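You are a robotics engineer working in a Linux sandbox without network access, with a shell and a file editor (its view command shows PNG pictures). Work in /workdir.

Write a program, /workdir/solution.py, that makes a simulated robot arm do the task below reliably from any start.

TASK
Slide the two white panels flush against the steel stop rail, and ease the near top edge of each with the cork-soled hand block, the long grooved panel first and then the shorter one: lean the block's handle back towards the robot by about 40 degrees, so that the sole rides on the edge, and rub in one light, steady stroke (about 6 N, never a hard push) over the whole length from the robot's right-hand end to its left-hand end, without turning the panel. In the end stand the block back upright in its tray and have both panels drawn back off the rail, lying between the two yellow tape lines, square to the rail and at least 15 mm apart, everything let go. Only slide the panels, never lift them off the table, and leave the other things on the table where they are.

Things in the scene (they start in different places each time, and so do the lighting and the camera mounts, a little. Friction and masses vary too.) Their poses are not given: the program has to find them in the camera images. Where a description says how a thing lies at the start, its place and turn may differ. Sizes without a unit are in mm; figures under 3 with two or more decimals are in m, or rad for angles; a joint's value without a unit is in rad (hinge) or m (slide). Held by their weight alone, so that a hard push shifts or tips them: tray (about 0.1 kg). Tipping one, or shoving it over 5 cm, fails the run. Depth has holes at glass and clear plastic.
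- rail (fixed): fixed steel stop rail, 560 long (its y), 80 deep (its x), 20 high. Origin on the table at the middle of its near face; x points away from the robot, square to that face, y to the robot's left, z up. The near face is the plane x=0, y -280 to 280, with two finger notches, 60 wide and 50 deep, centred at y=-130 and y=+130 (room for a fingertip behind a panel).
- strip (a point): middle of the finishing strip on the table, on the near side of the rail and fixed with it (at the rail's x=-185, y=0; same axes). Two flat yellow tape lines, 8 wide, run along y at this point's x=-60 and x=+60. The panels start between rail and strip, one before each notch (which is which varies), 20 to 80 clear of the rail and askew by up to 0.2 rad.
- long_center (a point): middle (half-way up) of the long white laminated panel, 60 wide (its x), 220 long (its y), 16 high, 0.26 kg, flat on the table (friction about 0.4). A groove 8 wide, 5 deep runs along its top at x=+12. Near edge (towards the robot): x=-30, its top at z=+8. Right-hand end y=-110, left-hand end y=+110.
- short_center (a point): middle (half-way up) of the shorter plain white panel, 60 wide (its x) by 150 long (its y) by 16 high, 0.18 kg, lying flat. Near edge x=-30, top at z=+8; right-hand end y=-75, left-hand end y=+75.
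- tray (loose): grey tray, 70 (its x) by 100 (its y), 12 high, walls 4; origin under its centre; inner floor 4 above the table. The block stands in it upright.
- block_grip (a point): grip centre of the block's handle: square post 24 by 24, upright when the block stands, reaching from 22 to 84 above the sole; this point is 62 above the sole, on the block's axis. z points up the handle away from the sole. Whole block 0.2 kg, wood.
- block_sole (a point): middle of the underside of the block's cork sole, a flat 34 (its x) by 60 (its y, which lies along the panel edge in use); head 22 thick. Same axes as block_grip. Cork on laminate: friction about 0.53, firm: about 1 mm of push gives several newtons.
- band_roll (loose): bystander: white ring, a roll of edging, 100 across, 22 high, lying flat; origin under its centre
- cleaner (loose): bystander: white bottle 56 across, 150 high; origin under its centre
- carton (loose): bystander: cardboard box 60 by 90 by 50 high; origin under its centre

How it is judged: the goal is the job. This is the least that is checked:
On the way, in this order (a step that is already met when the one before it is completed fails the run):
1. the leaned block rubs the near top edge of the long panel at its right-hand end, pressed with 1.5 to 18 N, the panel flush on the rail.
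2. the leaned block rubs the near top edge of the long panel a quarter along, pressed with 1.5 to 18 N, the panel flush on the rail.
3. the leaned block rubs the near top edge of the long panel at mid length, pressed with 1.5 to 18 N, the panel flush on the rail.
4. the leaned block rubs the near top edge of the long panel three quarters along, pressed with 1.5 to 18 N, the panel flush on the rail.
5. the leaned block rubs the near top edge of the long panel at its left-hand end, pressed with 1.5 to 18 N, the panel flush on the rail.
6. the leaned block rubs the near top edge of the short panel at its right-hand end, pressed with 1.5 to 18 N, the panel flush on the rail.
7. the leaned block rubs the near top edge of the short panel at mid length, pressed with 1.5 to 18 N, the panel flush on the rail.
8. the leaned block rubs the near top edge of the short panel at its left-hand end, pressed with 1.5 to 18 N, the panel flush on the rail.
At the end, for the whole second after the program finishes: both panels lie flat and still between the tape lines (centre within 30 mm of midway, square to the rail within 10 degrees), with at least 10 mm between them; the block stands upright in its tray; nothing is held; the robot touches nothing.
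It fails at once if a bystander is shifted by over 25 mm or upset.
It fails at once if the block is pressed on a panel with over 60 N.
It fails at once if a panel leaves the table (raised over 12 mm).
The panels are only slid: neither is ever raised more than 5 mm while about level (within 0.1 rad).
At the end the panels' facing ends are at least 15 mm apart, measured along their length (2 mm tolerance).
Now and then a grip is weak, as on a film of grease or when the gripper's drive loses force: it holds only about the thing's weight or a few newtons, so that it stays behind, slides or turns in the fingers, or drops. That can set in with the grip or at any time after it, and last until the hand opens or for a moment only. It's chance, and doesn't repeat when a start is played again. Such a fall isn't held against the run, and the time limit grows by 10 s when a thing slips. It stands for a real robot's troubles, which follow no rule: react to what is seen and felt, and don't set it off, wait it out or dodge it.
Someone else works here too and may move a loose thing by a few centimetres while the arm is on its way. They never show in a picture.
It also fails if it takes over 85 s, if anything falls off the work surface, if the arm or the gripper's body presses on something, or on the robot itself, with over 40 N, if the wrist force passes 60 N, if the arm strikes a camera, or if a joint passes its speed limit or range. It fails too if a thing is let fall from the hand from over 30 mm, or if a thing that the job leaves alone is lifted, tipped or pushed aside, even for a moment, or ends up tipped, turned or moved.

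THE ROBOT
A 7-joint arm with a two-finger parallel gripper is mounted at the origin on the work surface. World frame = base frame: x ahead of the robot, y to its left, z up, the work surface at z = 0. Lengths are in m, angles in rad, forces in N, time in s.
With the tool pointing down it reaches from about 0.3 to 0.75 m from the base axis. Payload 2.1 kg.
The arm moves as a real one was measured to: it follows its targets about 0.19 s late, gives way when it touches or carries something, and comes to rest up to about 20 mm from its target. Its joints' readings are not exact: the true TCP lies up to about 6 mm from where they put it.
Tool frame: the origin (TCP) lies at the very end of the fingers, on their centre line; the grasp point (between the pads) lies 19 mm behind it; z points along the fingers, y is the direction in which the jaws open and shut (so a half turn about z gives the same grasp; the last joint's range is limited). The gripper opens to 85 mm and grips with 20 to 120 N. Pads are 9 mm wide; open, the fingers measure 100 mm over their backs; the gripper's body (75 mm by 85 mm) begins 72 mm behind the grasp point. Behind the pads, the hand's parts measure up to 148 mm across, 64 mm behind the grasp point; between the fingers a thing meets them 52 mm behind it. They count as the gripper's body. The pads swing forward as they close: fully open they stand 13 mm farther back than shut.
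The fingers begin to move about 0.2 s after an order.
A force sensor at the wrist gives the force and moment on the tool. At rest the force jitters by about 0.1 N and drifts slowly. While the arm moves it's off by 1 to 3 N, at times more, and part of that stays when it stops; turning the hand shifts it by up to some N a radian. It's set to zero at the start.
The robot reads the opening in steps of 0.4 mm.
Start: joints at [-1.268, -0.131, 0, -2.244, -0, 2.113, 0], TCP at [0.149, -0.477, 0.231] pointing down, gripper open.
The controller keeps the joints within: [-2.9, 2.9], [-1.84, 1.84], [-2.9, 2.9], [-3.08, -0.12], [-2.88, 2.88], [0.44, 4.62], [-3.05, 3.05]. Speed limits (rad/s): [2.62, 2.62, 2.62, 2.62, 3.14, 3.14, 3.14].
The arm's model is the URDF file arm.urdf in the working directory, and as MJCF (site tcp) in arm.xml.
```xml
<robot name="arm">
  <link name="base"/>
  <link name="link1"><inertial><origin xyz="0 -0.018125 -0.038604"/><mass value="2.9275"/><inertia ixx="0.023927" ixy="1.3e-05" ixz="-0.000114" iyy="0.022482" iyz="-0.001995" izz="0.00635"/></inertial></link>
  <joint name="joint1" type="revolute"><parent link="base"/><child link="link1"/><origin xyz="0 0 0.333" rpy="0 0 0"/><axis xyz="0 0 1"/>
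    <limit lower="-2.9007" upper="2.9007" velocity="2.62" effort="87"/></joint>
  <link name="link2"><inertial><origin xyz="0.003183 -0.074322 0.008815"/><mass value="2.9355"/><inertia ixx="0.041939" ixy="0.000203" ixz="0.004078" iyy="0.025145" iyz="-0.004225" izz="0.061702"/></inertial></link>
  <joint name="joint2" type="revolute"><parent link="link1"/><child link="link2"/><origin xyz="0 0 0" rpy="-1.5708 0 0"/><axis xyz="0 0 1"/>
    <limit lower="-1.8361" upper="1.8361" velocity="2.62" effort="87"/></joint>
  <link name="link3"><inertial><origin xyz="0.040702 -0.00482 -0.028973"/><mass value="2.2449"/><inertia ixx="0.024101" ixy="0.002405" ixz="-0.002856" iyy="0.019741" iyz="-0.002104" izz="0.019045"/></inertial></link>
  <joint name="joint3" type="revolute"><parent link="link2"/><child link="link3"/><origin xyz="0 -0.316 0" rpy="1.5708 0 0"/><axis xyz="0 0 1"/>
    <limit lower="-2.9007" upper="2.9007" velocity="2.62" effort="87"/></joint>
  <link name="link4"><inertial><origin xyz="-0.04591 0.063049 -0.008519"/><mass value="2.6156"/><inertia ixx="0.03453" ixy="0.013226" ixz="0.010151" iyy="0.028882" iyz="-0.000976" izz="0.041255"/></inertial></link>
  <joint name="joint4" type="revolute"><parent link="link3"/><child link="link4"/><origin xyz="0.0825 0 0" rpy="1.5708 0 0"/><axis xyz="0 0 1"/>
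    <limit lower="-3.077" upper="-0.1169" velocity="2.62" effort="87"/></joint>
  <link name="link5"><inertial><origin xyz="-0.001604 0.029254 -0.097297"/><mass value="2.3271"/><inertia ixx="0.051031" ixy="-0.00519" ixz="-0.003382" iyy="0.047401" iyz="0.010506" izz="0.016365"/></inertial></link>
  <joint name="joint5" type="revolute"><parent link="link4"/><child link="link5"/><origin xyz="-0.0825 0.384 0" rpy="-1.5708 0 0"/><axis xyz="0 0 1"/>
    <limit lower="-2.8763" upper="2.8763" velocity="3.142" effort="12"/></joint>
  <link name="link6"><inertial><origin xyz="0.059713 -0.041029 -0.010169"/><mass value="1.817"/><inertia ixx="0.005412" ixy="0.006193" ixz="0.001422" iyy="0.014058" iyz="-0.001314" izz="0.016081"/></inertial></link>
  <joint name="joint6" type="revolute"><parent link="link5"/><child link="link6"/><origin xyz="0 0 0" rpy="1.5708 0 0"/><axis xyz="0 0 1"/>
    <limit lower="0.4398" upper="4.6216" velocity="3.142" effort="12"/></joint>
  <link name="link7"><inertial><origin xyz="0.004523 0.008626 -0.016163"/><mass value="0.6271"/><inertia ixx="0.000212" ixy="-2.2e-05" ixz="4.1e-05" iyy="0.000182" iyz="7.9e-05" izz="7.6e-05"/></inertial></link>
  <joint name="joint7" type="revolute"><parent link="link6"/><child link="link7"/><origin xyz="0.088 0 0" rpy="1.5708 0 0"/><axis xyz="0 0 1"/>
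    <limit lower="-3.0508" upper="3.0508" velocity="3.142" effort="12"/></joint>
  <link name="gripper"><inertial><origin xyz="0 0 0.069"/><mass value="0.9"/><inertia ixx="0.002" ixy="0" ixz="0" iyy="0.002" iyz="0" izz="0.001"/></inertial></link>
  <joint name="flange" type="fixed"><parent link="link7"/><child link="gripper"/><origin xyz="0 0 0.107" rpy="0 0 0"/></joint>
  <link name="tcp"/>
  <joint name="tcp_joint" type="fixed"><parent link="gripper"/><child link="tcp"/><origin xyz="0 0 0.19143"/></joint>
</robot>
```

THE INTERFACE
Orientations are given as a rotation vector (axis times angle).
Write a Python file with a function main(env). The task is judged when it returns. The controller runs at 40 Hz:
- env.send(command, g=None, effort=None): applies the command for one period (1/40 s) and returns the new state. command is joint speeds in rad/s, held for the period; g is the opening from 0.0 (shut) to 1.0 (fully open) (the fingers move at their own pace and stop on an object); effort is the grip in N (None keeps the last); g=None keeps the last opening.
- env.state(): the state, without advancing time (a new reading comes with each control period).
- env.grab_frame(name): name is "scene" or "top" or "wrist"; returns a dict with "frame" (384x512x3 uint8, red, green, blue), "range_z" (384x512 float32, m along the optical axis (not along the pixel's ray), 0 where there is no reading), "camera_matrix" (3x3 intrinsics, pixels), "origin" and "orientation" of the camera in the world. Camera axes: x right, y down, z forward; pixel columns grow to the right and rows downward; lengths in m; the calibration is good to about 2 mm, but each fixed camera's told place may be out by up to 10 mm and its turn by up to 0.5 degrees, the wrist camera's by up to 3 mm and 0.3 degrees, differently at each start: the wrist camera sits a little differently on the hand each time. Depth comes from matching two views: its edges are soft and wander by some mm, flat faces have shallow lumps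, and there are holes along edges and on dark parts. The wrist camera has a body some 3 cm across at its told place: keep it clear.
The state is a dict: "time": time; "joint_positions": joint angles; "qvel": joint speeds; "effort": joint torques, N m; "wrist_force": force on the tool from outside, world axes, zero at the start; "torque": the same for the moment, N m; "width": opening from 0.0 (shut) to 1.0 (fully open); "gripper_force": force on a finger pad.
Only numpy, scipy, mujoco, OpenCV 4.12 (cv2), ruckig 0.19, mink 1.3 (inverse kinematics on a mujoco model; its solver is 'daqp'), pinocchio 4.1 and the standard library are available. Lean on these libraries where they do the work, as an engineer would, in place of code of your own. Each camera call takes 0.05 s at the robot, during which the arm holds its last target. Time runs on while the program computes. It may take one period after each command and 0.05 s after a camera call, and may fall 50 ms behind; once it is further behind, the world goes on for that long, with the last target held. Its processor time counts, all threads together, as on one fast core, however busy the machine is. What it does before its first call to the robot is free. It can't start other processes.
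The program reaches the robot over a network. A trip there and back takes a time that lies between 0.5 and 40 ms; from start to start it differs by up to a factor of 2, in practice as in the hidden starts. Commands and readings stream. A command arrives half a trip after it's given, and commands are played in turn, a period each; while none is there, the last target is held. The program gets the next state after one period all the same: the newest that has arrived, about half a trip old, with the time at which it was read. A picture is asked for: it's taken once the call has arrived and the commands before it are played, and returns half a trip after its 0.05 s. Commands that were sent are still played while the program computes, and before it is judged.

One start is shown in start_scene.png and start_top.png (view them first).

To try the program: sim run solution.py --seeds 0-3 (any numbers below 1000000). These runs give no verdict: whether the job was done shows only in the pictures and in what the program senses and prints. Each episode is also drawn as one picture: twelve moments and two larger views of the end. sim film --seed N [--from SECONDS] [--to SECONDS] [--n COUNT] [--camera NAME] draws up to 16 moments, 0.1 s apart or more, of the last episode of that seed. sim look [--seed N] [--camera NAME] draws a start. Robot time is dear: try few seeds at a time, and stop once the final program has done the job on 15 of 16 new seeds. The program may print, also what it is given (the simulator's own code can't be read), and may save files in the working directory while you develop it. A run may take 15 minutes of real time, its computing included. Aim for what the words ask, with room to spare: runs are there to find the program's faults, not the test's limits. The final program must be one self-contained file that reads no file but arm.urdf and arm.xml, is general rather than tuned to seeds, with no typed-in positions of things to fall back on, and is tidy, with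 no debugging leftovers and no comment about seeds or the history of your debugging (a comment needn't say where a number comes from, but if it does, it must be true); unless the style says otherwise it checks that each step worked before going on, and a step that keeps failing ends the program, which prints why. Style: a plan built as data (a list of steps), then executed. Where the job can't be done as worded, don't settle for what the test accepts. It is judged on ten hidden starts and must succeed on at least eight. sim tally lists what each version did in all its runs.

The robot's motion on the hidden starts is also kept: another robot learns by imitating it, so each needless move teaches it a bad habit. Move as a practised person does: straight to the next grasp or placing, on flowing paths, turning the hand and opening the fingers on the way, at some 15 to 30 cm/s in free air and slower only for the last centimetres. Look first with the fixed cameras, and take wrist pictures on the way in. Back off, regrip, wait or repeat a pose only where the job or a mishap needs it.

View /workdir/start_scene.png

View /workdir/start_top.png

```bash
cd /workdir; ls -la; cat arm.xml; sim --help; nproc; python -V
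```

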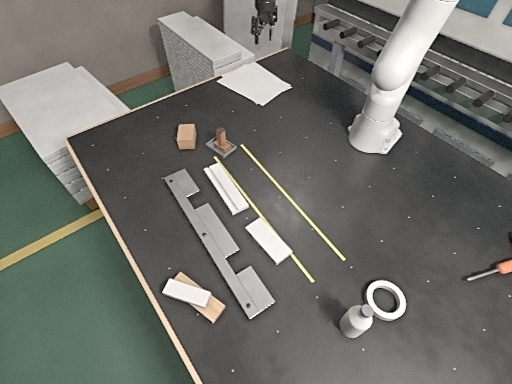

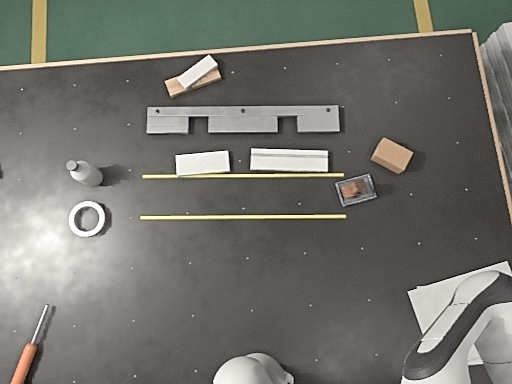

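```text
total 580
drwxr-xr-x  3 agent agent   4096 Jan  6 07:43 .
drwxr-xr-x 23 root  root    4096 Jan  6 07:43 ..
-rw-r--r--  1 agent agent   3549 Jan  1  1970 arm.urdf
-rw-r--r--  1 agent agent   2519 Jan  1  1970 arm.xml
drwxr-xr-x  2 agent agent   4096 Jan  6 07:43 pics
-rw-r--r--  1 agent agent 302769 Jan  1  1970 start_scene.png
-rw-r--r--  1 agent agent 268474 Jan  1  1970 start_top.png
<mujoco model="arm">
  <compiler angle="radian" eulerseq="XYZ"/>
  <worldbody>
    <body name="link1" pos="0 0 0.333" euler="0 0 0">
      <joint name="joint1" axis="0 0 1" range="-2.9007 2.9007" armature="0.14"/>
      <inertial pos="0 -0.018125 -0.038604" mass="2.9275" fullinertia="0.023927 0.022482 0.00635 1.3e-05 -0.000114 -0.001995"/>
      <body name="link2" pos="0 0 0" euler="-1.5708 0 0">
        <joint name="joint2" axis="0 0 1" range="-1.8361 1.8361" armature="0.252"/>
        <inertial pos="0.003183 -0.074322 0.008815" mass="2.9355" fullinertia="0.041939 0.025145 0.061702 0.000203 0.004078 -0.004225"/>
        <body name="link3" pos="0 -0.316 0" euler="1.5708 0 0">
          <joint name="joint3" axis="0 0 1" range="-2.9007 2.9007" armature="0.127"/>
          <inertial pos="0.040702 -0.00482 -0.028973" mass="2.2449" fullinertia="0.024101 0.019741 0.019045 0.002405 -0.002856 -0.002104"/>
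          <body name="link4" pos="0.0825 0 0" euler="1.5708 0 0">
            <joint name="joint4" axis="0 0 1" range="-3.077 -0.1169" armature="0.0602"/>
            <inertial pos="-0.04591 0.063049 -0.008519" mass="2.6156" fullinertia="0.03453 0.028882 0.041255 0.013226 0.010151 -0.000976"/>
            <body name="link5" pos="-0.0825 0.384 0" euler="-1.5708 0 0">
              <joint name="joint5" axis="0 0 1" range="-2.8763 2.8763" armature="0.0346"/>
              <inertial pos="-0.001604 0.029254 -0.097297" mass="2.3271" fullinertia="0.051031 0.047401 0.016365 -0.00519 -0.003382 0.010506"/>
              <body name="link6" pos="0 0 0" euler="1.5708 0 0">
                <joint name="joint6" axis="0 0 1" range="0.4398 4.6216" armature="0.0386"/>
                <inertial pos="0.059713 -0.041029 -0.010169" mass="1.817" fullinertia="0.005412 0.014058 0.016081 0.006193 0.001422 -0.001314"/>
                <body name="link7" pos="0.088 0 0" euler="1.5708 0 0">
                  <joint name="joint7" axis="0 0 1" range="-3.0508 3.0508" armature="0.025"/>
                  <inertial pos="0.004523 0.008626 -0.016163" mass="0.6271" fullinertia="0.000212 0.000182 7.6e-05 -2.2e-05 4.1e-05 7.9e-05"/>
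                  <body name="gripper" pos="0 0 0.107" euler="0 0 0">
                    <inertial pos="0 0 0.069" mass="0.9" diaginertia="0.002 0.002 0.001"/>
                    <site name="tcp" pos="0 0 0.19143"/>
                  </body>
                </body>
              </body>
            </body>
          </body>
        </body>
      </body>
    </body>
  </worldbody>
</mujoco>usage: sim [-h] {run,look,film,tally} ...

positional arguments:
  {run,look,film,tally}

options:
  -h, --help            show this help message and exit
4
Python 3.13.15
```

```bash
cd /workdir; sim run --help; sim look --help; sim film --help; sim tally; ls pics; for s in 1 2 3 4 5 6; do sim look --seed $s --camera top; done; sim look --seed 1 --camera wrist
```

```text
usage: sim run [-h] [--seeds SEEDS] [--film] program

positional arguments:
  program

options:
  -h, --help     show this help message and exit
  --seeds SEEDS
  --film
usage: sim look [-h] [--seed SEED] [--camera CAMERA]

options:
  -h, --help       show this help message and exit
  --seed SEED
  --camera CAMERA
usage: sim film [-h] [--seed SEED] [--from START] [--to STOP] [--n N]
                [--camera CAMERA]

options:
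  -h, --help       show this help message and exit
  --seed SEED
  --from START
  --to STOP
  --n N
  --camera CAMERA
no runs yet
picture: /workdir/pics/look_1.png
picture: /workdir/pics/look_2.png
picture: /workdir/pics/look_3.png
picture: /workdir/pics/look_4.png
picture: /workdir/pics/look_5.png
picture: /workdir/pics/look_6.png
picture: /workdir/pics/look_7.png
```

```bash
cd /workdir; python -c "
import cv2,numpy as np
im=[cv2.imread(f'pics/look_{i}.png') for i in range(1,8)]
print([i.shape for i in im])
im=[cv2.resize(i,(512,384)) for i in im]+[np.zeros((384,512,3),np.uint8)]*2
cv2.imwrite('m.png',np.vstack([np.hstack(im[i:i+3]) for i in (0,3,6)]))"
cat > cap.py <<'E'
import numpy as np, pickle, time, os
def main(env):
    d={n:env.grab_frame(n) for n in ('top','scene','wrist')}
    d['top2']=env.grab_frame('top')
    d['state']=env.state()
    print(d['state'])
    for n in ('top','scene','wrist'): print(n,d[n]['origin'],d[n]['orientation'],d[n]['camera_matrix'])
    k=len([f for f in os.listdir('data')])
    pickle.dump(d,open(f'data/cap_{time.time():.3f}_{np.random.randint(1000)}.pkl','wb'))
E
mkdir -p data; time sim run cap.py --seeds 0-7; ls data
```

View /workdir/m.png

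```text
[(384, 512, 3), (384, 512, 3), (384, 512, 3), (384, 512, 3), (384, 512, 3), (384, 512, 3), (384, 512, 3)]
seed 0: ran (1.5 s)
  peaks (forces smoothed over 0.04 s; joint_speed as a share of its limit): {'wrist_N': 0.04, 'joint_speed': 0.0}
  printed:
    {'time': 0.2, 'joint_positions': array([-1.26800195e+00, -1.22066182e-01, -8.72503364e-06, -2.24302946e+00,
           -1.67498136e-05,  2.11263828e+00,  4.34127309e-06]), 'qvel': array([ 4.20510961e-04, -3.88169181e-04, -1.36427357e-04,  2.97945376e-05,
            4.14667814e-04,  4.26148354e-04, -1.29100028e-03]), 'effort': array([ 3.77421653e-03, -2.77984483e+01, -1.38276435e-01,  2.39293138e+01,
            6.82062042e-01,  2.63993898e+00, -7.59795766e-02]), 'wrist_force': array([-0.1073265 , -0.03123487, -0.10773971]), 'torque': array([ 0.00445012, -0.00624611, -0.01681853]), 'gripper_force': 0.0, 'width': 1.0001170960187353}
    top [ 0.27366591 -0.04104898  1.18228514] [-2.07092051  2.12749248 -0.24370153] [[419.41834345   0.         253.94657461]
     [  0.         419.41834345 183.67492918]
     [  0.           0.           1.        ]]
    scene [0.87578497 0.43122707 0.8268387 ] [-0.88619273 -2.64419842  0.88893914] [[292.65114464   0.         254.88691991]
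     [  0.         292.65114464 190.38635463]
     [  0.           0.           1.        ]]
    wrist [ 0.13250532 -0.40610041  0.3988457 ] [2.85212271 0.43492467 0.05729754] [[290.9517787    0.         255.80515986]
     [  0.         290.9517787  192.0206136 ]
     [  0.           0.           1.        ]]
seed 1: ran (1.5 s)
  peaks (forces smoothed over 0.04 s; joint_speed as a share of its limit): {'wrist_N': 0.04, 'joint_speed': 0.0}
  printed:
    {'time': 0.2, 'joint_positions': array([-1.26799540e+00, -1.22050729e-01,  1.62302140e-06, -2.24302496e+00,
           -3.46372829e-06,  2.11264593e+00,  8.05792823e-06]), 'qvel': array([-2.88034081e-04,  1.09061810e-03, -1.20098734e-03,  1.15887970e-03,
            8.86993167e-04,  4.47406295e-04,  3.48631693e-05]), 'effort': array([ 3.29379485e-03, -2.77892600e+01, -1.37835808e-01,  2.39244097e+01,
            6.81050714e-01,  2.64218294e+00, -6.34914934e-02]), 'wrist_force': array([-0.01983407, -0.04383219, -0.08931254]), 'torque': array([ 0.00623951,  0.00096383, -0.00716064]), 'gripper_force': 0.0, 'width': 1.0001170960187353}
    top [ 0.25121278 -0.0289665   1.20016856] [-2.04952582  2.13219874 -0.24216076] [[419.41834345   0.         253.94657461]
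     [  0.         419.41834345 183.67492918]
     [  0.           0.           1.        ]]
    scene [0.88030885 0.41098169 0.78463329] [-0.93343639 -2.62259749  0.88403242] [[292.65114464   0.         254.88691991]
     [  0.         292.65114464 190.38635463]
     [  0.           0.           1.        ]]
    wrist [ 0.13250439 -0.40610059  0.39884743] [2.85212271 0.43492467 0.05729754] [[290.9517787    0.         255.80515986]
     [  0.         290.9517787  192.0206136 ]
     [  0.           0.           1.        ]]
seed 2: ran (1.5 s)
  peaks (forces smoothed over 0.04 s; joint_speed as a share of its limit): {'wrist_N': 0.04, 'joint_speed': 0.0}
  printed:
    {'time': 0.2, 'joint_positions': array([-1.26799188e+00, -1.22068250e-01,  4.86794255e-06, -2.24302665e+00,
           -2.33583522e-06,  2.11262784e+00,  9.47286214e-06]), 'qvel': array([-0.00074492,  0.00022102, -0.00137057, -0.00075386, -0.0003658 ,
            0.00102364, -0.00073951]), 'effort': array([-1.83744592e-03, -2.77935181e+01, -1.32153175e-01,  2.39320340e+01,
            6.77215394e-01,  2.64986408e+00, -6.89863404e-02]), 'wrist_force': array([-0.04740621, -0.11318985, -0.15420189]), 'torque': array([ 0.01116053, -0.00840089, -0.00348   ]), 'gripper_force': 0.0, 'width': 1.0001170960187353}
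    top [ 0.26614874 -0.01392411  1.20994696] [-1.99994272  2.19830034 -0.263282  ] [[419.41834345   0.         253.94657461]
     [  0.         419.41834345 183.67492918]
     [  0.           0.           1.        ]]
    scene [0.8938115  0.4406069  0.80864209] [-0.91393515 -2.63621312  0.92504562] [[292.65114464   0.         254.88691991]
     [  0.         292.65114464 190.38635463]
     [  0.           0.           1.        ]]
    wrist [ 0.13250822 -0.40610246  0.39885144] [2.85212271 0.43492467 0.05729754] [[290.9517787    0.         255.80515986]
     [  0.         290.9517787  192.0206136 ]
     [  0.           0.           1.        ]]
seed 3: ran (1.5 s)
  peaks (forces smoothed over 0.04 s; joint_speed as a share of its limit): {'wrist_N': 0.04, 'joint_speed': 0.0}
  printed:
    {'time': 0.2, 'joint_positions': array([-1.26799177e+00, -1.22052214e-01, -1.15030662e-06, -2.24301941e+00,
            1.48652944e-05,  2.11264348e+00,  1.63189278e-06]), 'qvel': array([ 0.00026724, -0.00065439, -0.0009376 ,  0.00040006,  0.00055711,
            0.00046296,  0.00022827]), 'effort': array([ 2.49588369e-04, -2.77976417e+01, -1.34024337e-01,  2.39278291e+01,
            6.79266646e-01,  2.64530346e+00, -7.02550875e-02]), 'wrist_force': array([-0.01324892, -0.09090683,  0.05982928]), 'torque': array([ 0.00585973, -0.00552542, -0.00326172]), 'gripper_force': 0.0, 'width': 1.0001170960187353}
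    top [ 0.27871302 -0.03047335  1.21001346] [-2.20758987  2.01734112 -0.21735419] [[419.41834345   0.         253.94657461]
     [  0.         419.41834345 183.67492918]
     [  0.           0.           1.        ]]
    scene [0.89433687 0.42606954 0.81020654] [-0.91482326 -2.63645992  0.90971664] [[292.65114464   0.         254.88691991]
     [  0.         292.65114464 190.38635463]
     [  0.           0.           1.        ]]
    wrist [ 0.1325064  -0.40610087  0.3988465 ] [2.85212271 0.43492467 0.05729754] [[290.9517787    0.         255.80515986]
     [  0.         290.9517787  192.0206136 ]
     [  0.           0.           1.        ]]
seed 4: ran (1.5 s)
  peaks (forces smoothed over 0.04 s; joint_speed as a share of its limit): {'wrist_N': 0.04, 'joint_speed': 0.0}
  printed:
    {'time': 0.2, 'joint_positions': array([-1.26799987e+00, -1.22072113e-01,  1.52874976e-05, -2.24301489e+00,
            3.58831168e-06,  2.11264023e+00,  3.34691485e-06]), 'qvel': array([ 9.44435570e-05, -7.59377098e-04, -8.29943761e-05,  4.86931806e-04,
           -3.40963392e-04,  8.59162663e-04, -1.00793437e-03]), 'effort': array([ 2.50732030e-03, -2.77951974e+01, -1.29637992e-01,  2.39285328e+01,
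            6.83884380e-01,  2.64653525e+00, -6.42525330e-02]), 'wrist_force': array([ 0.11009966, -0.04215162, -0.07636341]), 'torque': array([-0.000918  ,  0.00086353, -0.01143163]), 'gripper_force': 0.0, 'width': 1.0001170960187353}
    top [ 0.25308913 -0.04265015  1.20180916] [-2.17238785  2.00818016 -0.24510914] [[419.41834345   0.         253.94657461]
     [  0.         419.41834345 183.67492918]
     [  0.           0.           1.        ]]
    scene [0.89148079 0.44994001 0.8132713 ] [-0.94363932 -2.60044681  0.92292501] [[292.65114464   0.         254.88691991]
     [  0.         292.65114464 190.38635463]
     [  0.           0.           1.        ]]
    wrist [ 0.1325026  -0.40610011  0.3988473 ] [2.85212271 0.43492467 0.05729754] [[290.9517787    0.         255.80515986]
     [  0.         290.9517787  192.0206136 ]
     [  0.           0.           1.        ]]
seed 5: ran (1.5 s)
  peaks (forces smoothed over 0.04 s; joint_speed as a share of its limit): {'wrist_N': 0.04, 'joint_speed': 0.0}
  printed:
    {'time': 0.2, 'joint_positions': array([-1.26800525e+00, -1.22072804e-01, -7.72224219e-06, -2.24302299e+00,
           -3.89618697e-06,  2.11262202e+00, -7.41550786e-06]), 'qvel': array([ 0.00033008,  0.00017758,  0.00044996, -0.00064641, -0.00047681,
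           -0.00036107,  0.00011832]), 'effort': array([ 2.09797589e-03, -2.77939643e+01, -1.26373694e-01,  2.39306497e+01,
            6.82191825e-01,  2.64048392e+00, -5.92294984e-02]), 'wrist_force': array([-0.00397541, -0.09016281,  0.09023871]), 'torque': array([ 0.01106895, -0.00465084, -0.00235743]), 'gripper_force': 0.0, 'width': 1.0001170960187353}
    top [ 0.26324301 -0.01842889  1.19065728] [-1.99423179  2.20852886 -0.25040306] [[419.41834345   0.         253.94657461]
     [  0.         419.41834345 183.67492918]
     [  0.           0.           1.        ]]
    scene [0.88402542 0.42155074 0.81104823] [-0.83793472 -2.65774422  0.90579962] [[292.65114464   0.         254.88691991]
     [  0.         292.65114464 190.38635463]
     [  0.           0.           1.        ]]
    wrist [ 0.13250901 -0.40610235  0.39885016] [2.85212271 0.43492467 0.05729754] [[290.9517787    0.         255.80515986]
     [  0.         290.9517787  192.0206136 ]
     [  0.           0.           1.        ]]
seed 6: ran (1.5 s)
  peaks (forces smoothed over 0.04 s; joint_speed as a share of its limit): {'wrist_N': 0.04, 'joint_speed': 0.0}
  printed:
    {'time': 0.2, 'joint_positions': array([-1.26799156e+00, -1.22059676e-01,  3.95553704e-07, -2.24302926e+00,
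            3.56376200e-06,  2.11263214e+00, -1.85794677e-06]), 'qvel': array([-0.00051305, -0.00024585,  0.00021161,  0.00046521, -0.00050545,
            0.00010961, -0.00044861]), 'effort': array([ 2.86309622e-03, -2.77892556e+01, -1.36735973e-01,  2.39363991e+01,
            6.76707559e-01,  2.63601782e+00, -6.42469996e-02]), 'wrist_force': array([ 0.02716743, -0.05573941, -0.07501562]), 'torque': array([-0.00755487,  0.01261135, -0.00254423]), 'gripper_force': 0.0, 'width': 1.0001170960187353}
    top [ 0.28864088 -0.04342819  1.19592743] [-2.13737232  2.08166235 -0.2350964 ] [[419.41834345   0.         253.94657461]
     [  0.         419.41834345 183.67492918]
     [  0.           0.           1.        ]]
    scene [0.87838895 0.42879721 0.81881135] [-0.91363251 -2.64417606  0.88579536] [[292.65114464   0.         254.88691991]
     [  0.         292.65114464 190.38635463]
     [  0.           0.           1.        ]]
    wrist [ 0.13250473 -0.40610052  0.39884677] [2.85212271 0.43492467 0.05729754] [[290.9517787    0.         255.80515986]
     [  0.         290.9517787  192.0206136 ]
     [  0.           0.           1.        ]]
seed 7: ran (1.5 s)
  peaks (forces smoothed over 0.04 s; joint_speed as a share of its limit): {'wrist_N': 0.04, 'joint_speed': 0.0}
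  printed:
    {'time': 0.2, 'joint_positions': array([-1.26799858e+00, -1.22061880e-01,  2.30095789e-06, -2.24302340e+00,
            1.40425407e-05,  2.11264095e+00, -8.29700611e-06]), 'qvel': array([-2.44629791e-04, -3.42672639e-04, -5.87864929e-04, -2.86560454e-05,
            3.26747080e-04,  1.05739843e-03, -5.75804753e-04]), 'effort': array([-2.84681870e-03, -2.77917498e+01, -1.29042936e-01,  2.39293064e+01,
            6.68871912e-01,  2.64109044e+00, -7.13318567e-02]), 'wrist_force': array([-0.01139172, -0.10622384,  0.03483618]), 'torque': array([0.00671687, 0.01168272, 0.00705349]), 'gripper_force': 0.0, 'width': 1.0001170960187353}
    top [ 0.24700344 -0.04050756  1.18522046] [-2.19320037  1.97631452 -0.25479834] [[419.41834345   0.         253.94657461]
     [  0.         419.41834345 183.67492918]
     [  0.           0.           1.        ]]
    scene [0.86896354 0.41734842 0.78528679] [-0.90942645 -2.63854164  0.92300988] [[292.65114464   0.         254.88691991]
     [  0.         292.65114464 190.38635463]
     [  0.           0.           1.        ]]
    wrist [ 0.13250156 -0.40609977  0.39884693] [2.85212271 0.43492467 0.05729754] [[290.9517787    0.         255.80515986]
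     [  0.         290.9517787  192.0206136 ]
     [  0.           0.           1.        ]]
8 run
cap_1799221504.370_809.pkl
cap_1799221504.430_944.pkl
cap_1799221504.433_402.pkl
cap_1799221504.927_554.pkl
cap_1799221507.016_41.pkl
cap_1799221507.227_523.pkl
cap_1799221507.239_964.pkl
cap_1799221508.214_75.pkl

real	0m6.713s
user	0m0.028s
sys	0m0.000s
```

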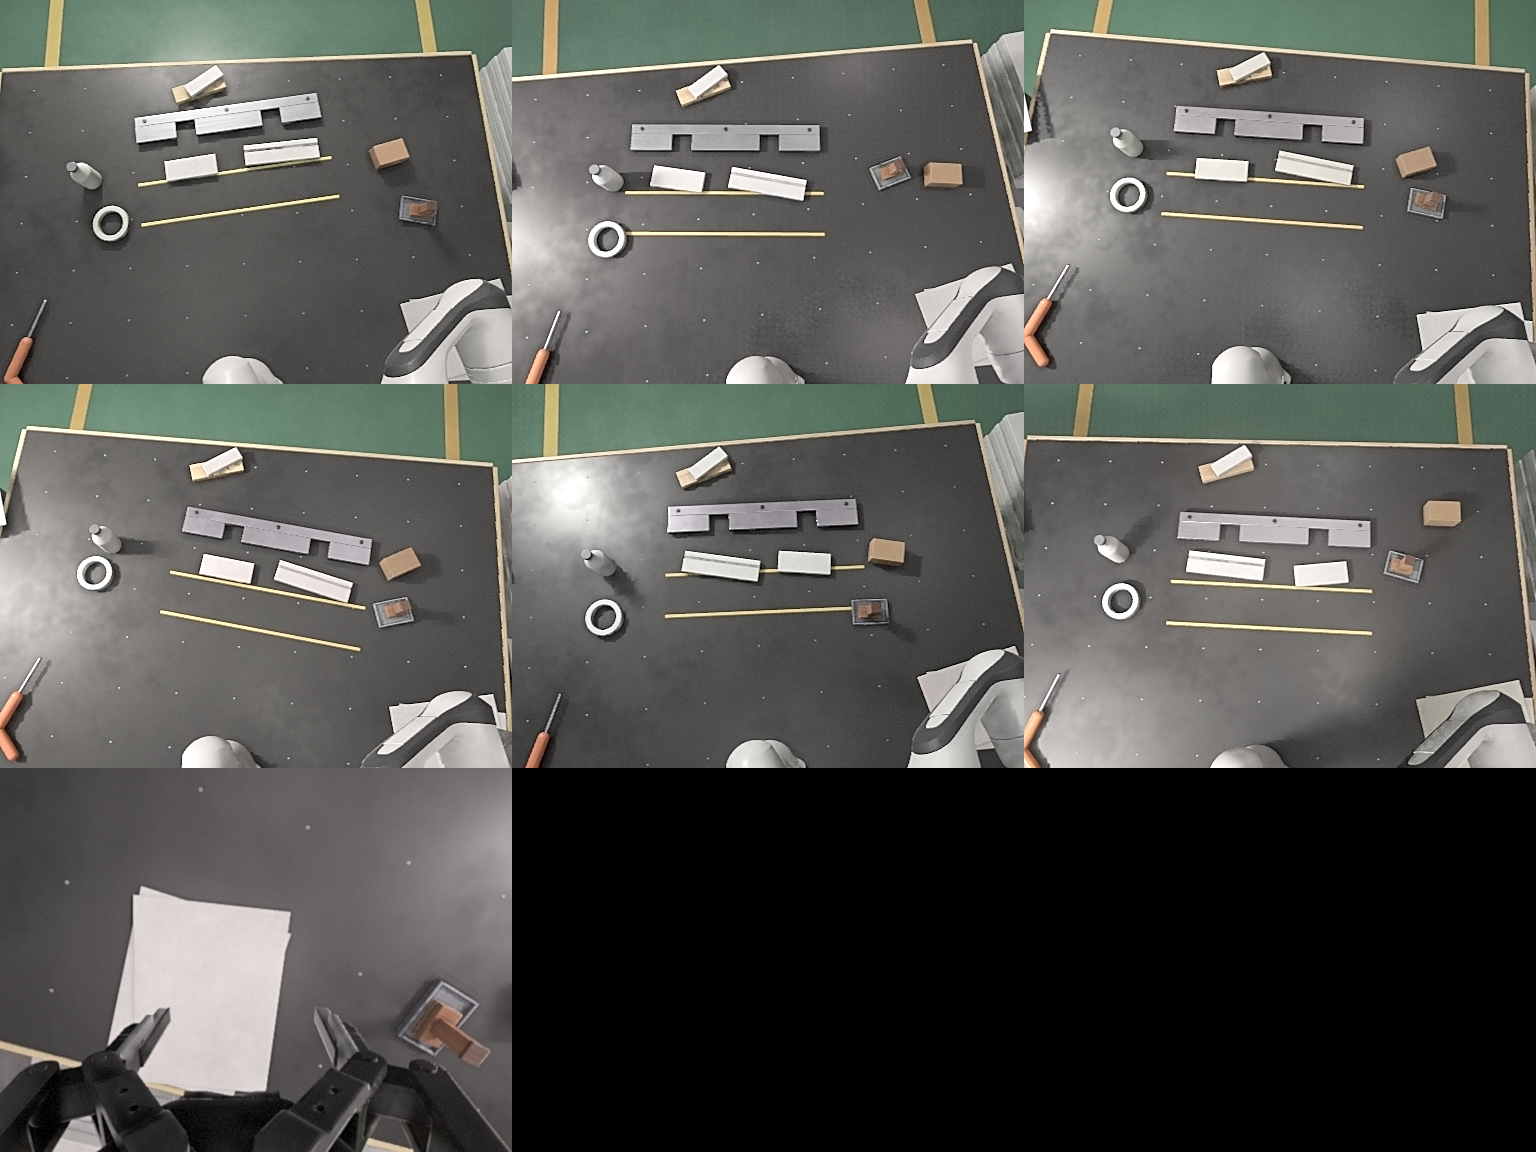

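```bash
cd /workdir; cat > v.py <<'E'
import numpy as np,cv2,pickle,glob
from scipy.spatial.transform import Rotation as Rot
def cloud(f):
    K=f['camera_matrix'];z=f['range_z'];v,u=np.mgrid[:384,:512]
    P=np.stack([(u-K[0,2])/K[0,0]*z,(v-K[1,2])/K[1,1]*z,z],-1)
    return P@Rot.from_rotvec(f['orientation']).as_matrix().T+f['origin']
def show(f,lo=-.01,hi=.04):
    P=cloud(f);h=cv2.applyColorMap(np.clip((P[...,2]-lo)/(hi-lo)*255,0,255).astype('u1'),cv2.COLORMAP_TURBO);h[f['range_z']==0]=0
    return np.hstack([f['frame'][...,::-1],h])
if __name__=='__main__':
    fs=sorted(glob.glob('data/cap*'))
    d=pickle.load(open(fs[0],'rb'))
    cv2.imwrite('m.png',cv2.resize(np.vstack([show(d[n]) for n in ('top','scene','wrist')]),None,fx=1.5,fy=1.5))
    import mujoco
    m=mujoco.MjModel.from_xml_path('arm.xml');dd=mujoco.MjData(m);dd.qpos[:]=d['state']['joint_positions'];mujoco.mj_kinematics(m,dd)
    R=dd.site_xmat[0].reshape(3,3);p=dd.site_xpos[0];print(p,R)
    print(R.T@(d['wrist']['origin']-p),R.T@Rot.from_rotvec(d['wrist']['orientation']).as_matrix())
E
python v.py
```

View /workdir/m.png

```text
[ 0.14892533 -0.47667267  0.2270995 ] [[ 2.98178925e-01 -9.54506817e-01 -2.46283651e-03]
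 [-9.54473701e-01 -2.98189095e-01  7.95093914e-03]
 [-8.32361660e-03 -2.00897982e-05 -9.99965358e-01]]
[-0.07368427 -0.00537521 -0.17113951] [[ 8.01069738e-05  9.64487500e-01  2.64128484e-01]
 [-9.99999901e-01  1.92891610e-04 -4.01072159e-04]
 [-4.37777252e-04 -2.64128425e-01  9.64487420e-01]]
```

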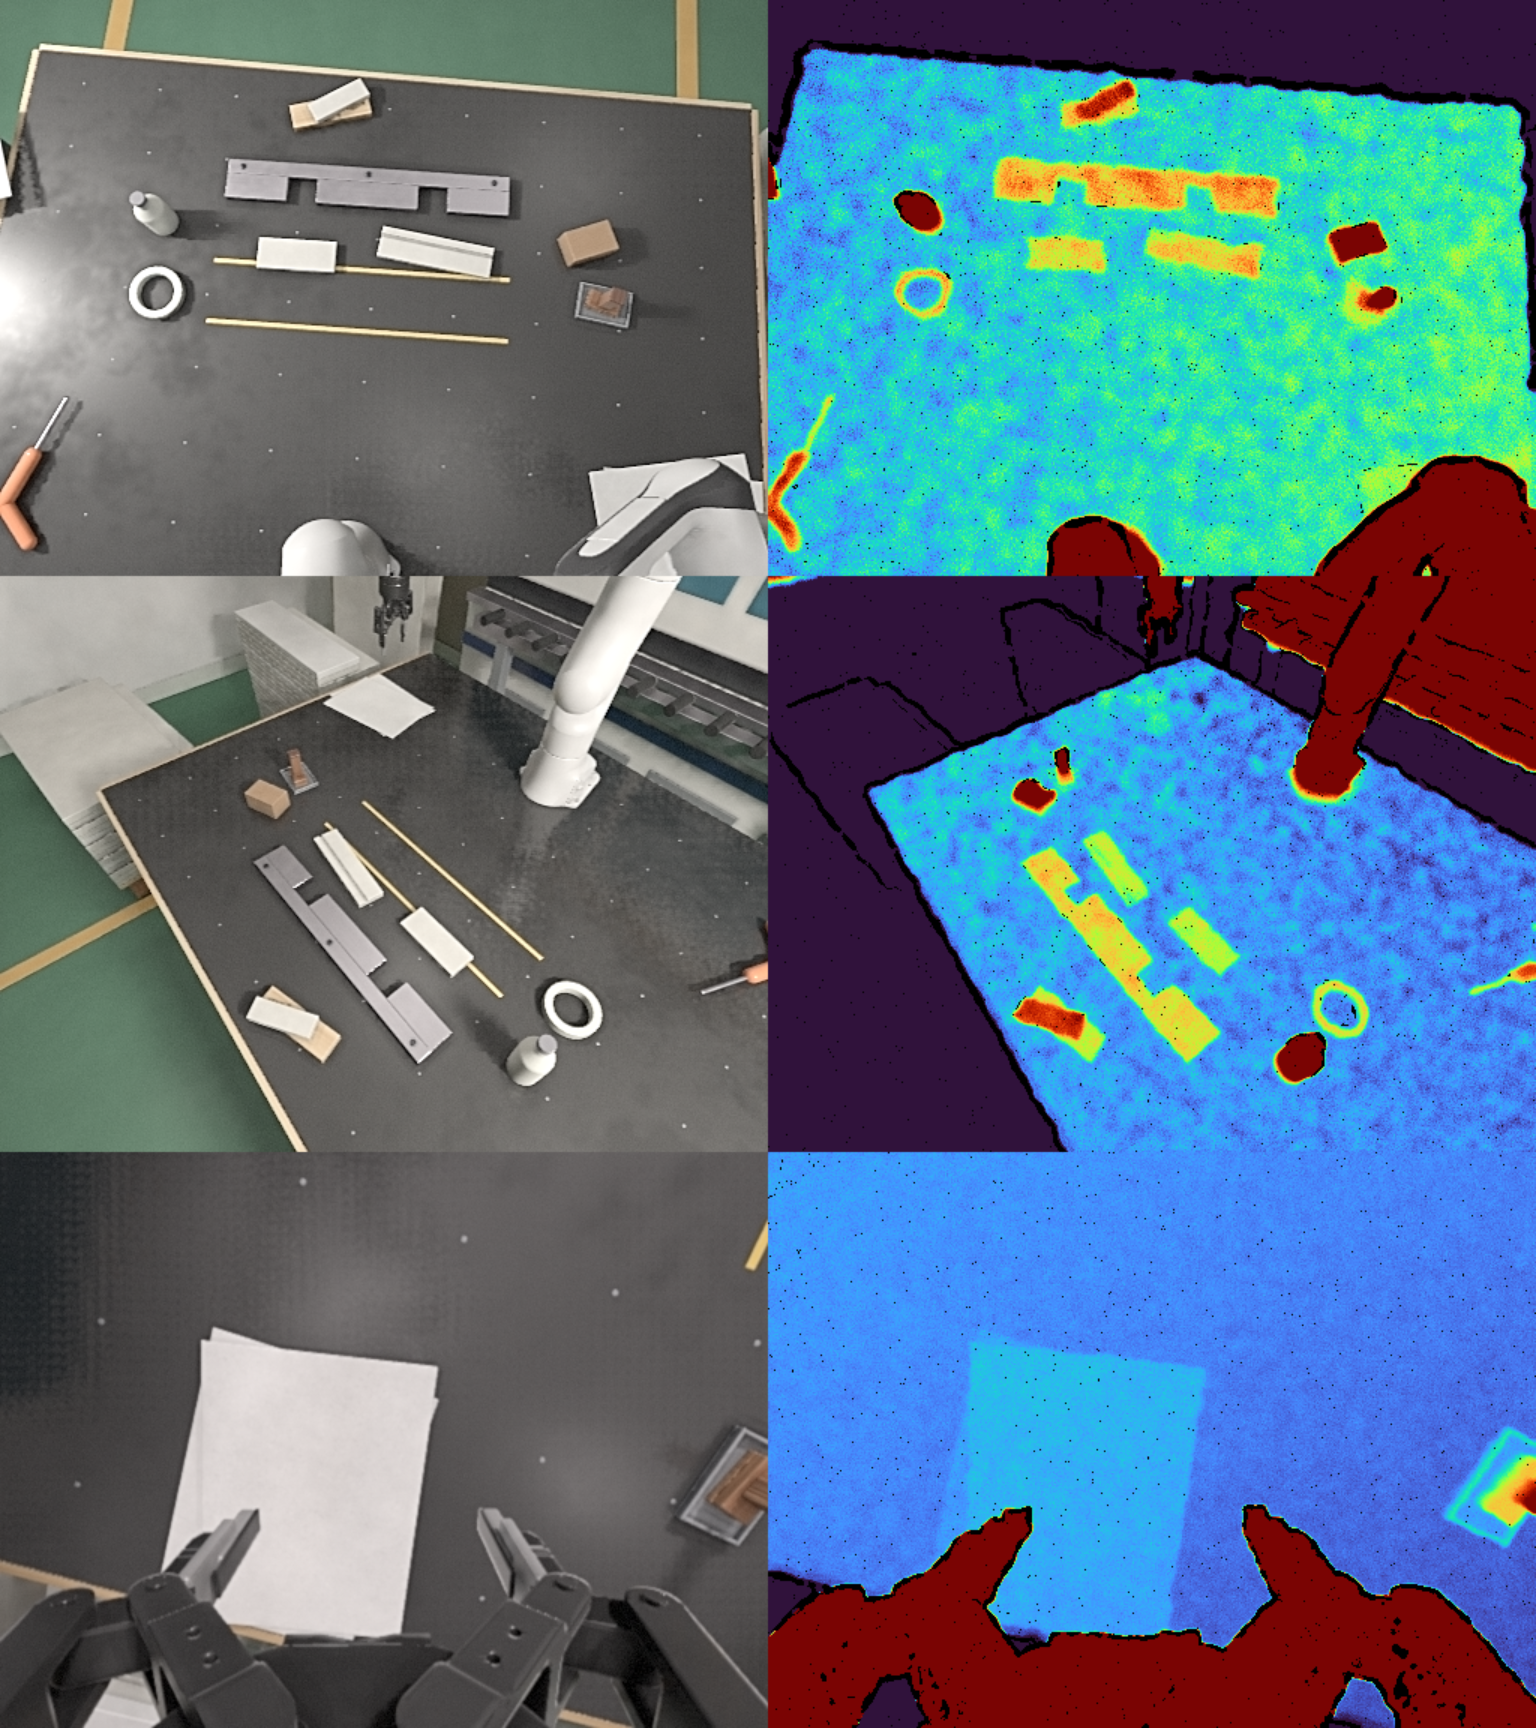

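```bash
cd /workdir; cat > lay.py <<'E'
from v import *
for fn in sorted(glob.glob('data/cap*')):
    d=pickle.load(open(fn,'rb'));f=d['top'];P=cloud(f)
    ok=(f['range_z']>0)&(abs(P[...,2])<.03)&(P[...,0]>.2)&(P[...,0]<.8)&(abs(P[...,1])<.6)
    Q=P[ok][::5]
    for t in (.01,.006,.005):
        c=np.linalg.lstsq(np.c_[Q[:,:2],np.ones(len(Q))],Q[:,2],rcond=None)[0];r=Q[:,2]-Q[:,:2]@c[:2]-c[2];Q=Q[abs(r)<t]
    H=P[...,2]-P[...,:2]@c[:2]-c[2]
    print(c.round(4),r.std().round(4))
    m=((cv2.blur(H,(3,3))>.009)&(f['range_z']>0)&(P[...,0]>.28)&(P[...,0]<.85)&(abs(P[...,1])<.6)).astype('u1')
    n,l,s,_=cv2.connectedComponentsWithStats(m)
    for i in range(1,n):
        if s[i,4]<100: continue
        (cx,cy),(w,h),a=cv2.minAreaRect(P[l==i][:,:2].astype('f4'))
        if w>h: w,h,a=h,w,a-90
        print('   %.3f %.3f  %.3f x %.3f  yaw %.2f h %.3f'%(cx,cy,w,h,np.radians((a+90)%180-90),np.percentile(H[l==i],80)),np.median(f['frame'][l==i],0))
E
python lay.py
```

```text
[-0.0004 -0.0055  0.0061] 0.0027
   0.837 0.139  0.031 x 0.109  yaw 0.08 h 0.028 [226. 202. 171.]
   0.708 0.014  0.103 x 0.585  yaw 0.02 h 0.021 [177. 172. 173.]
   0.616 0.443  0.076 x 0.128  yaw -0.49 h 0.111 [156. 155. 148.]
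   0.632 -0.420  0.078 x 0.114  yaw 0.45 h 0.050 [181. 153. 126.]
   0.585 -0.127  0.078 x 0.231  yaw -0.14 h 0.017 [231. 227. 218.]
   0.556 0.140  0.071 x 0.159  yaw 0.01 h 0.017 [240. 236. 228.]
   0.452 0.411  0.098 x 0.110  yaw 0.06 h 0.020 [255. 255. 255.]
   0.518 -0.462  0.061 x 0.107  yaw 0.07 h 0.061 [130. 108.  95.]
[-0.0008  0.0074 -0.0015] 0.0027
   0.829 0.142  0.046 x 0.143  yaw 0.05 h 0.031 [219. 204. 174.]
   0.754 0.048  0.117 x 0.570  yaw 0.14 h 0.022 [223. 225. 224.]
   0.639 -0.114  0.078 x 0.230  yaw 0.09 h 0.017 [231. 228. 223.]
   0.621 -0.432  0.092 x 0.114  yaw 0.14 h 0.049 [192. 156. 127.]
   0.599 0.163  0.078 x 0.149  yaw 0.20 h 0.016 [231. 228. 223.]
   0.593 0.484  0.070 x 0.136  yaw -0.68 h 0.110 [129. 131. 124.]
   0.454 -0.509  0.071 x 0.090  yaw 0.71 h 0.064 [106.  87.  77.]
   0.443 0.394  0.113 x 0.116  yaw 0.48 h 0.020 [214. 215. 205.]
[0.0038 0.0017 0.0093] 0.0027
   0.842 0.144  0.023 x 0.111  yaw 0.12 h 0.026 [244.  220.5 189. ]
   0.709 0.068  0.111 x 0.569  yaw -0.12 h 0.021 [174. 171. 172.]
   0.569 -0.423  0.062 x 0.097  yaw 0.25 h 0.066 [129. 107.  93.]
   0.618 0.429  0.087 x 0.118  yaw -0.20 h 0.104 [156. 153. 151.]
   0.536 -0.553  0.084 x 0.097  yaw -0.08 h 0.050 [184. 153. 124.]
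   0.596 0.211  0.075 x 0.162  yaw -0.35 h 0.017 [246. 242. 239.]
   0.551 -0.046  0.080 x 0.240  yaw -0.31 h 0.018 [241. 237. 235.]
   0.436 0.418  0.107 x 0.111  yaw -0.28 h 0.020 [255. 255. 255.]
[-0.      0.002   0.0111] 0.0026
   0.836 0.139  0.029 x 0.114  yaw 0.00 h 0.026 [232. 207. 177.]
   0.707 -0.056  0.102 x 0.566  yaw -0.14 h 0.021 [174. 173. 173.]
   0.614 0.099  0.077 x 0.154  yaw -0.26 h 0.017 [238. 233. 224.]
   0.605 0.432  0.073 x 0.131  yaw -0.89 h 0.111 [152.  150.  145.5]
   0.563 -0.378  0.091 x 0.119  yaw -0.02 h 0.050 [207. 169. 138.]
   0.568 -0.153  0.074 x 0.226  yaw -0.02 h 0.016 [230. 225. 217.]
   0.407 0.440  0.100 x 0.106  yaw -0.63 h 0.020 [255. 255. 255.]
   0.406 -0.364  0.053 x 0.096  yaw -0.06 h 0.070 [155. 133. 116.]
[-0.0031  0.0004 -0.0086] 0.0027
   0.830 0.137  0.040 x 0.126  yaw 0.02 h 0.030 [244. 230. 195.]
   0.653 -0.078  0.100 x 0.595  yaw -0.11 h 0.022 [181. 175. 180.]
   0.607 0.439  0.078 x 0.131  yaw -0.40 h 0.111 [141. 139. 136.]
   0.594 -0.453  0.076 x 0.119  yaw 0.49 h 0.051 [181. 151. 124.]
   0.539 0.054  0.075 x 0.156  yaw -0.11 h 0.016 [248. 239. 235.]
   0.493 0.443  0.103 x 0.105  yaw -1.03 h 0.019 [255. 255. 255.]
   0.528 -0.199  0.086 x 0.227  yaw -0.24 h 0.018 [237. 228. 225.]
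   0.457 -0.435  0.055 x 0.111  yaw 0.27 h 0.070 [151. 126. 109.]
[-0.0003  0.0004  0.0006] 0.0027
   0.834 0.129  0.033 x 0.149  yaw 0.03 h 0.029 [212. 194. 171.]
   0.694 -0.050  0.103 x 0.574  yaw -0.07 h 0.021 [154. 150. 155.]
   0.552 -0.396  0.090 x 0.111  yaw -0.30 h 0.049 [178. 151. 120.]
   0.608 0.444  0.071 x 0.137  yaw -0.57 h 0.114 [131. 130. 128.]
   0.543 -0.154  0.081 x 0.149  yaw -0.15 h 0.016 [217. 216. 210.]
   0.559 0.081  0.079 x 0.240  yaw -0.18 h 0.016 [226. 224. 219.]
   0.383 -0.334  0.070 x 0.108  yaw -0.39 h 0.052 [93. 79. 73.]
   0.440 0.426  0.099 x 0.103  yaw -0.96 h 0.019 [238. 237. 234.]
[ 0.002  -0.0063  0.0048] 0.0027
   0.833 0.130  0.037 x 0.134  yaw 0.04 h 0.024 [222.5 197.  171. ]
   0.728 -0.534  0.087 x 0.126  yaw 0.00 h 0.048 [184. 156. 126.]
   0.669 -0.031  0.105 x 0.566  yaw -0.03 h 0.021 [195. 189. 192.]
   0.599 0.446  0.077 x 0.129  yaw -0.46 h 0.110 [165. 161. 157.]
   0.558 0.109  0.076 x 0.229  yaw -0.04 h 0.017 [252. 248. 245.]
   0.566 -0.409  0.082 x 0.092  yaw -0.03 h 0.070 [152. 131. 116.]
   0.533 -0.173  0.073 x 0.160  yaw 0.05 h 0.017 [242. 238. 235.]
   0.443 0.395  0.107 x 0.109  yaw 1.54 h 0.020 [255. 255. 255.]
[ 0.0065 -0.0003 -0.004 ] 0.0027
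   0.831 0.132  0.038 x 0.130  yaw 0.00 h 0.030 [239. 217. 190.]
   0.687 0.105  0.107 x 0.580  yaw -0.07 h 0.021 [176. 175. 174.]
   0.573 0.476  0.073 x 0.137  yaw -0.63 h 0.111 [164. 160. 154.]
   0.553 0.249  0.078 x 0.164  yaw -0.11 h 0.017 [250. 246. 241.]
   0.605 -0.462  0.090 x 0.117  yaw -0.32 h 0.049 [178. 150. 121.]
   0.558 -0.017  0.071 x 0.230  yaw 0.05 h 0.017 [240. 236. 231.]
   0.400 0.383  0.101 x 0.110  yaw 0.09 h 0.020 [255. 255. 255.]
   0.371 -0.456  0.060 x 0.107  yaw 0.24 h 0.072 [132. 115. 103.]
```

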